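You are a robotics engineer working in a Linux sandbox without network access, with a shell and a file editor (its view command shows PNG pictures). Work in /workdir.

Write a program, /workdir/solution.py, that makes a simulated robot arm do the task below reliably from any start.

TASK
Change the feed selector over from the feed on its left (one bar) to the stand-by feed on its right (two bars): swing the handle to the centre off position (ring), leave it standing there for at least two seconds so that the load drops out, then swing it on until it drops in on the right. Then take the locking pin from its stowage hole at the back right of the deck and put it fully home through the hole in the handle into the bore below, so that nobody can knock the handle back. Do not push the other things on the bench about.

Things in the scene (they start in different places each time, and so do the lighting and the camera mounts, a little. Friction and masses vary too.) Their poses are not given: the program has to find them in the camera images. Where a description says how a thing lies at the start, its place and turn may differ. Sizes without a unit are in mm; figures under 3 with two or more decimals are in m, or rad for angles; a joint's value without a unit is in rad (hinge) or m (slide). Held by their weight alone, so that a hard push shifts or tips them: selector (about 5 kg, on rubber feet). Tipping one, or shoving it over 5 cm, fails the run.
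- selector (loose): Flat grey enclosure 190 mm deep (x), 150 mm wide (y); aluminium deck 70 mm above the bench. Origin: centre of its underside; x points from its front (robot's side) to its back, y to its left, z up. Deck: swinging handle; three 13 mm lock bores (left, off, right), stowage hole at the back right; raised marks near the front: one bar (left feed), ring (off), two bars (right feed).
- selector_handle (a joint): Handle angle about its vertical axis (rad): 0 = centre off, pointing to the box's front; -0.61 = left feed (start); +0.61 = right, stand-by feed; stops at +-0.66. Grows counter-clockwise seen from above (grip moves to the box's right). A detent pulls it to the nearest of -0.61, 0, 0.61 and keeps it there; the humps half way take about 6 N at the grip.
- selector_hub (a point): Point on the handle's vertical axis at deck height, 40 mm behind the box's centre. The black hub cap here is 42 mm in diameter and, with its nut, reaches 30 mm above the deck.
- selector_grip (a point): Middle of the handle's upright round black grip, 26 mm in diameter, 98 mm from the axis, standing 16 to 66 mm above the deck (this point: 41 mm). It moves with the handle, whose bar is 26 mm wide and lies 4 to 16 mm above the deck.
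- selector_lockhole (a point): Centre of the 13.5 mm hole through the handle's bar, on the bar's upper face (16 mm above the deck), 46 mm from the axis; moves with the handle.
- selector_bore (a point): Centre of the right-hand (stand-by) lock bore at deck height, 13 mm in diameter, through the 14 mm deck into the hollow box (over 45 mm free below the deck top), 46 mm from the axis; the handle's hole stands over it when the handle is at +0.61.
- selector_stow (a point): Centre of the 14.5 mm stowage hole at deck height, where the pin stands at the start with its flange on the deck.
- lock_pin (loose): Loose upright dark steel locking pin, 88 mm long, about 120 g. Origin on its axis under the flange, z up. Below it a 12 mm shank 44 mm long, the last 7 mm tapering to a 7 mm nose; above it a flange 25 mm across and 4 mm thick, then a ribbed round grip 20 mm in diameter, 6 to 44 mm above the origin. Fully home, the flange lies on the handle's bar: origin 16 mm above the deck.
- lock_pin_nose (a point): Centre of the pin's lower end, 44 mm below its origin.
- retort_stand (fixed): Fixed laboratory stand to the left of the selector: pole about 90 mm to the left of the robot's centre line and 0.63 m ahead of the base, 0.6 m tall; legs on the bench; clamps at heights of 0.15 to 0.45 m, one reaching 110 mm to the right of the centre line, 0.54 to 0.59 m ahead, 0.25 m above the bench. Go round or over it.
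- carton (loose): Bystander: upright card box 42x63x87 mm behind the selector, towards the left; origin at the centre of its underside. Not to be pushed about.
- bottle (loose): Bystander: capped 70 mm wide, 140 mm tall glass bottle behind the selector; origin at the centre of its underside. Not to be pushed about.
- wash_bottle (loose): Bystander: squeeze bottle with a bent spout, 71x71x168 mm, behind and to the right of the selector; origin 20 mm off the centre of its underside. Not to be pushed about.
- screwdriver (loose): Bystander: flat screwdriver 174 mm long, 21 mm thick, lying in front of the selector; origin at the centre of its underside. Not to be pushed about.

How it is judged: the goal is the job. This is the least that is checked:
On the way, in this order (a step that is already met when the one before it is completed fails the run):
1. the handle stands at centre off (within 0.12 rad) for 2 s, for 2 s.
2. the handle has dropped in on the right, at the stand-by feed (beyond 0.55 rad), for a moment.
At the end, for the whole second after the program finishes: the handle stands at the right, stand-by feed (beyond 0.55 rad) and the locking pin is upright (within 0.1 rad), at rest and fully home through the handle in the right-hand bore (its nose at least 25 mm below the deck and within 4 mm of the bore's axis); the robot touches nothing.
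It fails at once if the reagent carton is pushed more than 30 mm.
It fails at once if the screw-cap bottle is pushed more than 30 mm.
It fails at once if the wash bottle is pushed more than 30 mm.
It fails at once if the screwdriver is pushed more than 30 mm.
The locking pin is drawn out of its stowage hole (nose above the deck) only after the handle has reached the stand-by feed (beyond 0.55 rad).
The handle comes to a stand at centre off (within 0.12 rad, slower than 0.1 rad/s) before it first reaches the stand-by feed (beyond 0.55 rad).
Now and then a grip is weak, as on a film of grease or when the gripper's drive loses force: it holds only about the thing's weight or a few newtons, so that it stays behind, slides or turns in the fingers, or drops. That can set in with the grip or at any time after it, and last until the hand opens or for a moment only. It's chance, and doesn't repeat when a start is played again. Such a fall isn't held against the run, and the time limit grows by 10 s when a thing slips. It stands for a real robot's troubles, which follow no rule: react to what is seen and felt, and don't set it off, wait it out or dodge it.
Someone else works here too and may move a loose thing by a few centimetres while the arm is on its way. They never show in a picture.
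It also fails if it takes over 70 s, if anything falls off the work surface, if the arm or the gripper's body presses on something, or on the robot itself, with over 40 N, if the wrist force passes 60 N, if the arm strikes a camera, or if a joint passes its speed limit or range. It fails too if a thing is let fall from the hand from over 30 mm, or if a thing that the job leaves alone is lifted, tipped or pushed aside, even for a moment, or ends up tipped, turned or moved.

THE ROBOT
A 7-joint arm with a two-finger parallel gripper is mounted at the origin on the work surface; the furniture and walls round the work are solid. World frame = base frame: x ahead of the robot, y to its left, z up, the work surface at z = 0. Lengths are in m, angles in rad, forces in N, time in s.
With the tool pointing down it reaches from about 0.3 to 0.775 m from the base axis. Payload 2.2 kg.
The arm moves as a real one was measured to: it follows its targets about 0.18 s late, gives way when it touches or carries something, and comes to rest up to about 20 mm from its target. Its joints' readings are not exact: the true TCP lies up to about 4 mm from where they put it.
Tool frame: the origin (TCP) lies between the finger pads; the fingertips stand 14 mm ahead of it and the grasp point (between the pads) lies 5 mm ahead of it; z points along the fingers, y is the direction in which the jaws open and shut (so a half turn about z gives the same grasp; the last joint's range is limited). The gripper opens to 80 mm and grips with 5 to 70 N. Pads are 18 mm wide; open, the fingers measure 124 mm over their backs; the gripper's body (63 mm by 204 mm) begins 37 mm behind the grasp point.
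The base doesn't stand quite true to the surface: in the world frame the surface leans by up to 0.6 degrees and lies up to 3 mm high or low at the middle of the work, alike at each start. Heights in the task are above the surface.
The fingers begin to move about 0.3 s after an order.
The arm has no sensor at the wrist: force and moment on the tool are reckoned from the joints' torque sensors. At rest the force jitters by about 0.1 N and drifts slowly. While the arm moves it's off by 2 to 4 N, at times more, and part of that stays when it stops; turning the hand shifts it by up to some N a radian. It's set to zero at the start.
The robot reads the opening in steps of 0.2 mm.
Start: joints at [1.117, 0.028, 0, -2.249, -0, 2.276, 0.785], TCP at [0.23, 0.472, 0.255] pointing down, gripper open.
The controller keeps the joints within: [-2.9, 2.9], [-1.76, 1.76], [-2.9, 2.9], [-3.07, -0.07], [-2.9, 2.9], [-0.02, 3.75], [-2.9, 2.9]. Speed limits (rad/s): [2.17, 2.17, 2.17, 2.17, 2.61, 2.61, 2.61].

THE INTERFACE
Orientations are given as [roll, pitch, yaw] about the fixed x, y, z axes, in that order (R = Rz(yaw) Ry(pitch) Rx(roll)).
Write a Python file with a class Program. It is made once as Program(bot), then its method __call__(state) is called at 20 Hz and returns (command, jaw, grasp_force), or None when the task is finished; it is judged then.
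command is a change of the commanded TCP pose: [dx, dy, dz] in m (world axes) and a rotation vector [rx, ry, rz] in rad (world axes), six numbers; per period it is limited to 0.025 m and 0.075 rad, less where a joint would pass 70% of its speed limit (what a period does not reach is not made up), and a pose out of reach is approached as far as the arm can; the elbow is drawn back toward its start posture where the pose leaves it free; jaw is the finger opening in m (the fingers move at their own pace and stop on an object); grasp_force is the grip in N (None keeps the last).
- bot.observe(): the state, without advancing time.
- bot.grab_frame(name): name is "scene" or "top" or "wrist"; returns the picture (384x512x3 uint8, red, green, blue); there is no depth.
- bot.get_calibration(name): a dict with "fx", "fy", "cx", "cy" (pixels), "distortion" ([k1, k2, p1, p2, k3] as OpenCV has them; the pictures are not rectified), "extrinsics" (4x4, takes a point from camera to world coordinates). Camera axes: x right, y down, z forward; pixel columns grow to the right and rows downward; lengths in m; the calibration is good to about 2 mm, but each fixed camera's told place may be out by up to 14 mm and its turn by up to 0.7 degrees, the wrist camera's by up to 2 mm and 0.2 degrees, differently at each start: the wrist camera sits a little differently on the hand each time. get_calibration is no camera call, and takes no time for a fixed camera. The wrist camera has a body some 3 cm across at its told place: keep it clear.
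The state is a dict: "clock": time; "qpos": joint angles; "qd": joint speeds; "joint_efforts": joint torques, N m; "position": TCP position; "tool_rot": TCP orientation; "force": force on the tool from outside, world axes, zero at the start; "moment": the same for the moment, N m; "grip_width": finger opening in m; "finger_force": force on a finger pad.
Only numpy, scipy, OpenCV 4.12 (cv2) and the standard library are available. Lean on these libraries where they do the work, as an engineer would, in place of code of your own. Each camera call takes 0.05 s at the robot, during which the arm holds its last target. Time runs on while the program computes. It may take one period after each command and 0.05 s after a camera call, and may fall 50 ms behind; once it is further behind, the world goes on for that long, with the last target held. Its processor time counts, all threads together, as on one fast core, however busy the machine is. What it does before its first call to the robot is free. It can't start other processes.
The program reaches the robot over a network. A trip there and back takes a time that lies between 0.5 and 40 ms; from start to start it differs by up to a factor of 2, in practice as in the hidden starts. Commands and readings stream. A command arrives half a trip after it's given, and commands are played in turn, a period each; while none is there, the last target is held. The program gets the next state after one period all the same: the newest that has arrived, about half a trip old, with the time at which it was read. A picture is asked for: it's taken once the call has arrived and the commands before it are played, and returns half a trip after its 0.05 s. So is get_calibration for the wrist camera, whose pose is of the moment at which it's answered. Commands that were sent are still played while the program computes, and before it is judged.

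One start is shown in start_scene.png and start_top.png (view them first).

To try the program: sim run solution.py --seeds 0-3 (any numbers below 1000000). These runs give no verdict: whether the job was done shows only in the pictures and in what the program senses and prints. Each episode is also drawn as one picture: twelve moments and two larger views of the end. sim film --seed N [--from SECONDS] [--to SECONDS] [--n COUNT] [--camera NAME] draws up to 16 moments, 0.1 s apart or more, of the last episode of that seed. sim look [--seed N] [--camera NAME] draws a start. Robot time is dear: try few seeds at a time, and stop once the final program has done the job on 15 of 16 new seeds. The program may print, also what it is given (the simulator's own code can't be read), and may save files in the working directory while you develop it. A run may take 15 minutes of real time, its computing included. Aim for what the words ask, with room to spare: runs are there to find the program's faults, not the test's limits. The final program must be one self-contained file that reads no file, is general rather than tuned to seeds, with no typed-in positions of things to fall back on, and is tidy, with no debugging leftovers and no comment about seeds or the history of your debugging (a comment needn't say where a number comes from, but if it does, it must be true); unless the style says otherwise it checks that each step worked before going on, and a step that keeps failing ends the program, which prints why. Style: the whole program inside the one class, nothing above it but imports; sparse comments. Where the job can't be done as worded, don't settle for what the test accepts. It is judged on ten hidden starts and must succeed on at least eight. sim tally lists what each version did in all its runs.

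View /workdir/start_scene.png

View /workdir/start_top.png

```bash
cd /workdir; ls -la; sim --help; sim run --help; sim look --help; sim film --help; nproc; python3 -c "import cv2,scipy,numpy;print(cv2.__version__,scipy.__version__,numpy.__version__)"
```

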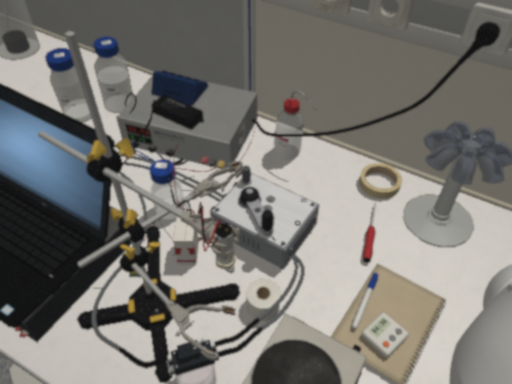

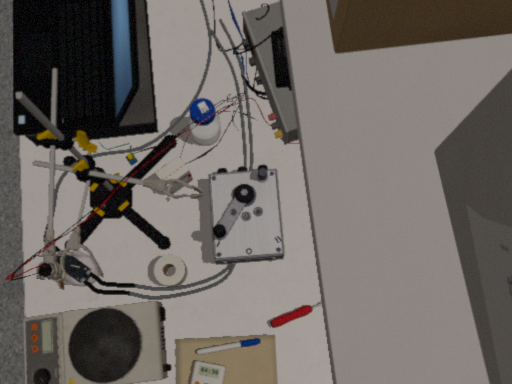

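```text
total 548
drwxr-xr-x  3 agent agent   4096 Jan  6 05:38 .
drwxr-xr-x 23 root  root    4096 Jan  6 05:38 ..
drwxr-xr-x  2 agent agent   4096 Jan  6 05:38 pics
-rw-r--r--  1 agent agent 239768 Jan  1  1970 start_scene.png
-rw-r--r--  1 agent agent 303861 Jan  1  1970 start_top.png
usage: sim [-h] {run,look,film,tally} ...

positional arguments:
  {run,look,film,tally}

options:
  -h, --help            show this help message and exit
usage: sim run [-h] [--seeds SEEDS] [--film] program

positional arguments:
  program

options:
  -h, --help     show this help message and exit
  --seeds SEEDS
  --film
usage: sim look [-h] [--seed SEED] [--camera CAMERA]

options:
  -h, --help       show this help message and exit
  --seed SEED
  --camera CAMERA
usage: sim film [-h] [--seed SEED] [--from START] [--to STOP] [--n N]
                [--camera CAMERA]

options:
  -h, --help       show this help message and exit
  --seed SEED
  --from START
  --to STOP
  --n N
  --camera CAMERA
4
4.12.0 1.16.1 2.3.5
```

```bash
cd /workdir; for s in 1 2 3 4; do sim look --seed $s --camera top; sim look --seed $s --camera scene; done; sim look --seed 1 --camera wrist; ls pics; sim tally
```

```text
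picture: /workdir/pics/look_1.png
picture: /workdir/pics/look_2.png
picture: /workdir/pics/look_3.png
picture: /workdir/pics/look_4.png
picture: /workdir/pics/look_5.png
picture: /workdir/pics/look_6.png
picture: /workdir/pics/look_7.png
picture: /workdir/pics/look_8.png
picture: /workdir/pics/look_9.png
look_1.png
look_2.png
look_3.png
look_4.png
look_5.png
look_6.png
look_7.png
look_8.png
look_9.png
no runs yet
```

```bash
cd /workdir; python3 -c "
import cv2,numpy as np
I=[cv2.imread(f'pics/look_{i}.png') for i in range(1,10)]
print([i.shape for i in I])
cv2.imwrite('m.png',np.vstack([np.hstack([I[0],I[2],I[4]]),np.hstack([I[1],I[3],I[5]]),np.hstack([I[6],I[7],I[8]])]))"
```

View /workdir/m.png

```text
[(384, 512, 3), (384, 512, 3), (384, 512, 3), (384, 512, 3), (384, 512, 3), (384, 512, 3), (384, 512, 3), (384, 512, 3), (384, 512, 3)]
```

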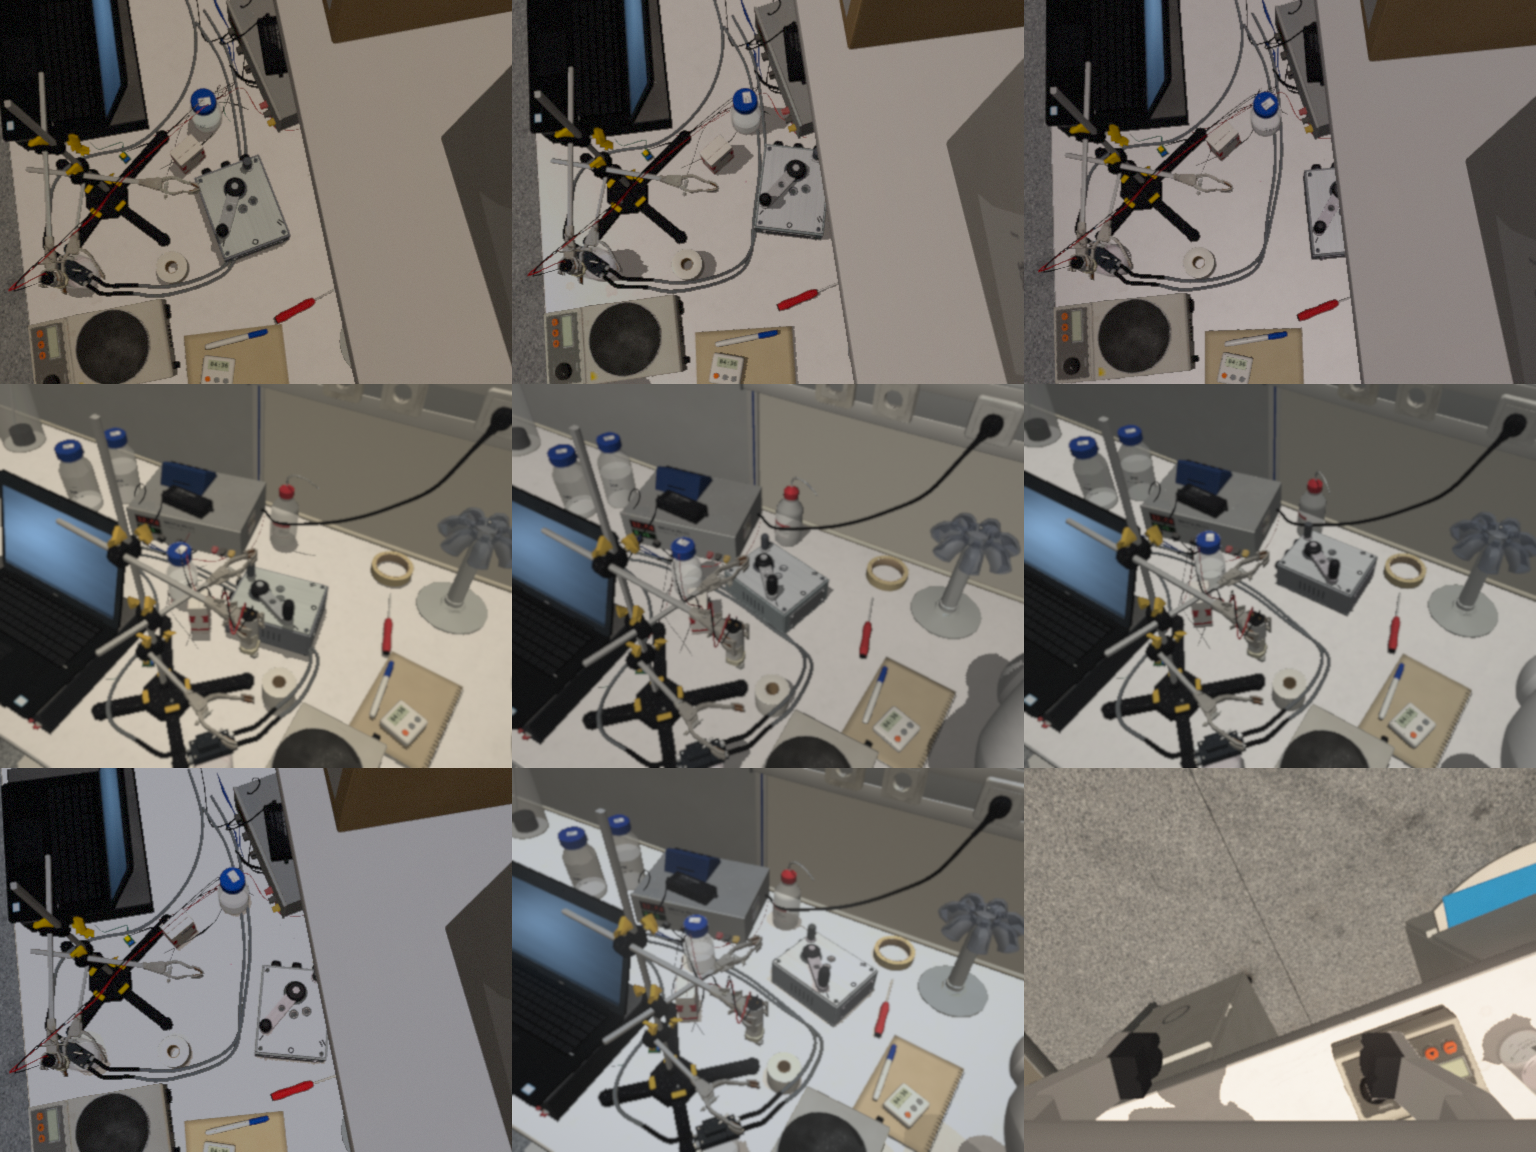

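```bash
cd /workdir; mkdir -p dev; cat > dev/p0.py <<'E'
import numpy as np, cv2, pickle
class Program:
    def __init__(s,bot):
        s.bot=bot
        np.set_printoptions(precision=4,suppress=True)
        print(bot.observe())
        d={}
        for n in ('scene','top','wrist'):
            c=bot.get_calibration(n); print(n,c); d[n]=(c,bot.grab_frame(n))
        d['st']=bot.observe()
        pickle.dump(d,open('/workdir/dev/p0.pkl','wb'))
    def __call__(s,st): return None
E
sim run dev/p0.py --seeds 1; ls dev pics
```

```text
seed 1: ran (1.6 s)
  peaks (forces smoothed over 0.04 s; joint_speed as a share of its limit): {'wrist_N': 0.04, 'joint_speed': 0.0}
  printed:
    {'clock': 0.0, 'qpos': array([ 1.1169,  0.0323,  0.0001, -2.2493,  0.    ,  2.2766,  0.7854]), 'qd': array([-0.002 ,  0.0001,  0.0025,  0.002 ,  0.0015,  0.002 ,  0.0009]), 'joint_efforts': array([ -0.0125, -30.1347,   0.0216,  21.3879,   0.4761,   2.4337,
             0.0291]), 'position': array([0.2299, 0.4714, 0.2521]), 'tool_rot': array([-3.1416,  0.005 ,  1.117 ]), 'force': array([0., 0., 0.]), 'moment': array([ 0.0036, -0.0083,  0.0024]), 'finger_force': 0.0, 'grip_width': 0.08058499999999999}
    scene {'fx': 489.6414542073529, 'fy': 489.6414542073529, 'cx': 255.13837571968708, 'cy': 193.38460718044018, 'distortion': array([0.0607, 0.    , 0.    , 0.    , 0.    ]), 'extrinsics': array([[-0.8628, -0.3632,  0.3517,  0.2317],
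           [-0.5054,  0.6371, -0.582 ,  0.4237],
           [-0.0127, -0.6798, -0.7332,  0.8611],
           [ 0.    ,  0.    ,  0.    ,  1.    ]])}
    top {'fx': 624.350065838555, 'fy': 624.350065838555, 'cx': 256.2566194744819, 'cy': 189.29905397413316, 'distortion': array([0.0152, 0.    , 0.    , 0.    , 0.    ]), 'extrinsics': array([[-0.1872, -0.9609,  0.2039,  0.2866],
           [-0.9821,  0.1872, -0.0194, -0.1825],
           [-0.0195, -0.2038, -0.9788,  1.3614],
           [ 0.    ,  0.    ,  0.    ,  1.    ]])}
    wrist {'fx': 270.1519421599408, 'fy': 270.1519421599408, 'cx': 259.0885254697087, 'cy': 189.11757293567197, 'distortion': array([-0.0073,  0.    ,  0.    ,  0.    ,  0.    ]), 'extrinsics': array([[ 0.899 , -0.4149, -0.1405,  0.2661],
           [-0.438 , -0.8517, -0.2877,  0.5294],
           [-0.0002,  0.3202, -0.9474,  0.3296],
           [ 0.    ,  0.    ,  0.    ,  1.    ]])}
1 run
dev:
p0.pkl
p0.py

pics:
look_1.png
look_2.png
look_3.png
look_4.png
look_5.png
look_6.png
look_7.png
look_8.png
look_9.png
```

```bash
cd /workdir; cat > dev/g.py <<'E'
import numpy as np, cv2, pickle
from scipy.spatial.transform import Rotation as R
np.set_printoptions(precision=4,suppress=True)
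d=pickle.load(open('dev/p0.pkl','rb'))
st=d['st'];T=np.eye(4);T[:3,:3]=R.from_euler('xyz',st['tool_rot']).as_matrix();T[:3,3]=st['position']
print(np.linalg.inv(T)@d['wrist'][0]['extrinsics'])
def bp(n,u,v,z):
    c=d[n][0];E=c['extrinsics'];r=E[:3,:3]@[(u-c['cx'])/c['fx'],(v-c['cy'])/c['fy'],1];return E[:3,3]+r*(z-E[2,3])/r[2]
for nm,p,z in [('hub1',(235,186),.1),('hub2',(284,168),.1),('hub3',(318,190),.1),('hub4',(295,222),.1),('bottle',(203,100),.14),('clamp',(198,187),.25),('screw',(290,312),.01),('psu',(290,130),.1),('tape',(171,266),.03)]: print(nm,bp('top',*p,z))
for z in (0,.3,.4,.5,.6,.7,.8): print(z,bp('top',275,0,z),bp('top',357,383,z))
for nm,p,z in [('hub',(258,202),.1),('wash',(287,108),.15),('fan',(452,220),0),('fantop',(478,145),.25),('wall',(265,130),0),('wall',(510,205),0),('plug',(490,35),.3),('tape',(392,185),0)]: print(nm,bp('scene',*p,z))
cv2.imwrite('m.png',np.hstack([cv2.resize(d[n][1][...,::-1],None,fx=2,fy=2,interpolation=cv2.INTER_CUBIC) for n in ('scene','top')]))
E
python3 dev/g.py
```

View /workdir/m.png

```text
[[ 0.0004 -0.949  -0.3154  0.0676]
 [ 1.      0.0005 -0.0001  0.0071]
 [ 0.0002 -0.3154  0.949  -0.0778]
 [ 0.      0.      0.      1.    ]]
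hub1 [ 0.5645 -0.1656  0.1   ]
hub2 [ 0.5826 -0.2725  0.1   ]
hub3 [ 0.5235 -0.332   0.1   ]
hub4 [ 0.4672 -0.2723  0.1   ]
bottle [ 0.7469 -0.134   0.14  ]
clamp [ 0.5426 -0.101   0.25  ]
screw [ 0.293  -0.2298  0.01  ]
psu [ 0.6609 -0.301   0.1   ]
tape [0.4347 0.0007 0.03  ]
0 [ 1.0129 -0.3392  0.    ] [ 0.1244 -0.3385  0.    ]
0.3 [ 0.8529 -0.3047  0.3   ] [ 0.1602 -0.3041  0.3   ]
0.4 [ 0.7995 -0.2931  0.4   ] [ 0.1721 -0.2927  0.4   ]
0.5 [ 0.7462 -0.2816  0.5   ] [ 0.184  -0.2812  0.5   ]
0.6 [ 0.6928 -0.2701  0.6   ] [ 0.1959 -0.2697  0.6   ]
0.7 [ 0.6395 -0.2586  0.7   ] [ 0.2078 -0.2583  0.7   ]
0.8 [ 0.5861 -0.2471  0.8   ] [ 0.2197 -0.2468  0.8   ]
hub [ 0.5792 -0.1623  0.1   ]
wash [ 0.6463 -0.4151  0.15  ]
fan [ 0.2151 -0.41    0.    ]
fantop [ 0.227  -0.3722  0.25  ]
wall [ 0.7404 -0.4763  0.    ]
wall [ 0.1109 -0.5217 -0.    ]
plug [ 0.2914 -0.6896  0.3   ]
tape [ 0.3703 -0.4481  0.    ]
```

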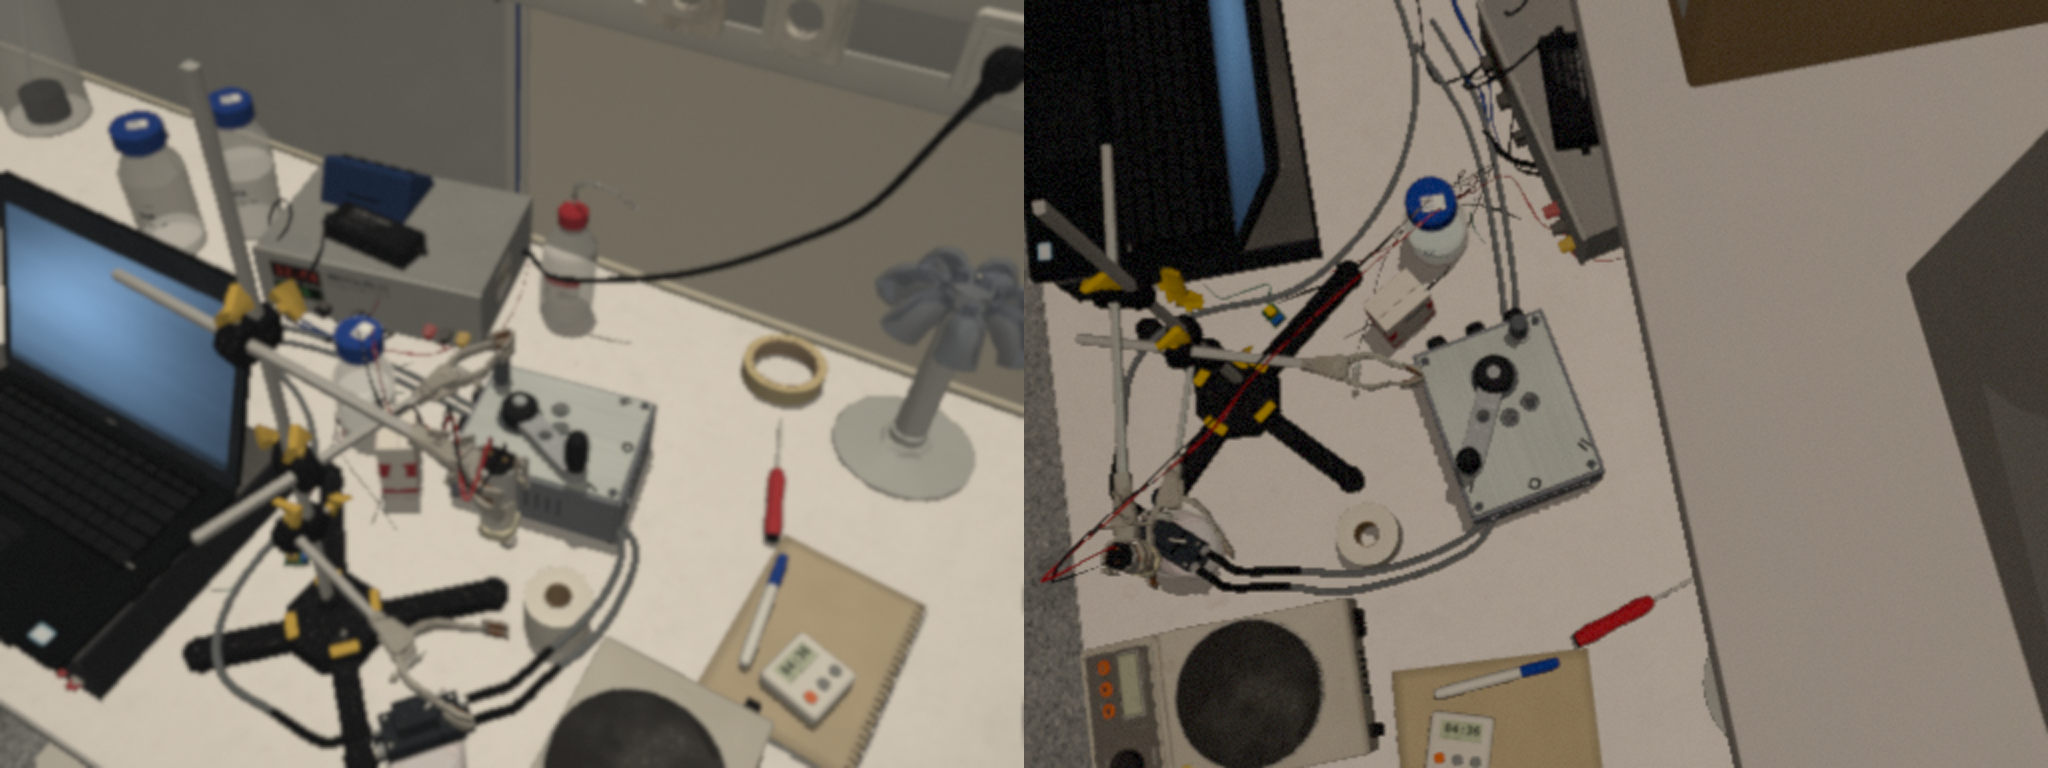

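```bash
cd /workdir; cat >> dev/g.py <<'E'
def tri(a,b):
    A=np.zeros((3,3));B=np.zeros(3);L=[]
    for n,(u,v) in (('scene',a),('top',b)):
        c=d[n][0];E=c['extrinsics'];r=E[:3,:3]@[(u-c['cx'])/c['fx'],(v-c['cy'])/c['fy'],1];r/=np.linalg.norm(r)
        P=np.eye(3)-np.outer(r,r);A+=P;B+=P@E[:3,3];L.append((P,E[:3,3]))
    x=np.linalg.solve(A,B);return x,[np.linalg.norm(P@(x-o)) for P,o in L]
print()
for nm,a,b in [('poletop',(190,65),(1040,208)),('clamp',(505,340),(1420,375)),('motor',(497,458),(1115,555)),('rodend',(115,275),(1107,148)),('rodend2',(197,538),(1080,340)),('probe',(420,720),(1180,545)),('hub',(518,405),(1494,371)),('pin',(500,358),(1519,325)),('grip',(577,437),(1468,461)),('bottle',(360,332),(1432,202))]:
    print(nm,tri((a[0]/2,a[1]/2),((b[0]-1024)/2,b[1]/2)))
E
python3 dev/g.py | tail -10; sim look --seed 1 --camera foo; sim look --seed 1
```

```text
poletop (array([0.62  , 0.0985, 0.5983]), [np.float64(0.00218809076589046), np.float64(0.0021880907658906015)])
clamp (array([ 0.5454, -0.0996,  0.2604]), [np.float64(0.006302854916831762), np.float64(0.006302854916831519)])
motor (array([0.4123, 0.1332, 0.4321]), [np.float64(0.004001369413875018), np.float64(0.004001369413875005)])
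rodend (array([0.7443, 0.1092, 0.4078]), [np.float64(0.003092249629947143), np.float64(0.003092249629947147)])
rodend2 (array([0.6304, 0.1959, 0.2734]), [np.float64(0.003700158371187639), np.float64(0.0037001583711879877)])
probe (array([0.4574, 0.1762, 0.12  ]), [np.float64(0.010907621781320749), np.float64(0.010907621781320659)])
hub (array([ 0.5716, -0.1642,  0.0981]), [np.float64(0.005711197174416464), np.float64(0.0057111971744163575)])
pin (array([ 0.6114, -0.1979,  0.1176]), [np.float64(0.007197492185041938), np.float64(0.007197492185041814)])
grip (array([ 0.4798, -0.1228,  0.1425]), [np.float64(0.008064267013668266), np.float64(0.00806426701366835)])
bottle (array([ 0.7468, -0.1341,  0.1458]), [np.float64(0.004741347026260615), np.float64(0.004741347026260572)])
picture: /workdir/pics/look_11.png
refused: cameras: scene, top, wrist
```

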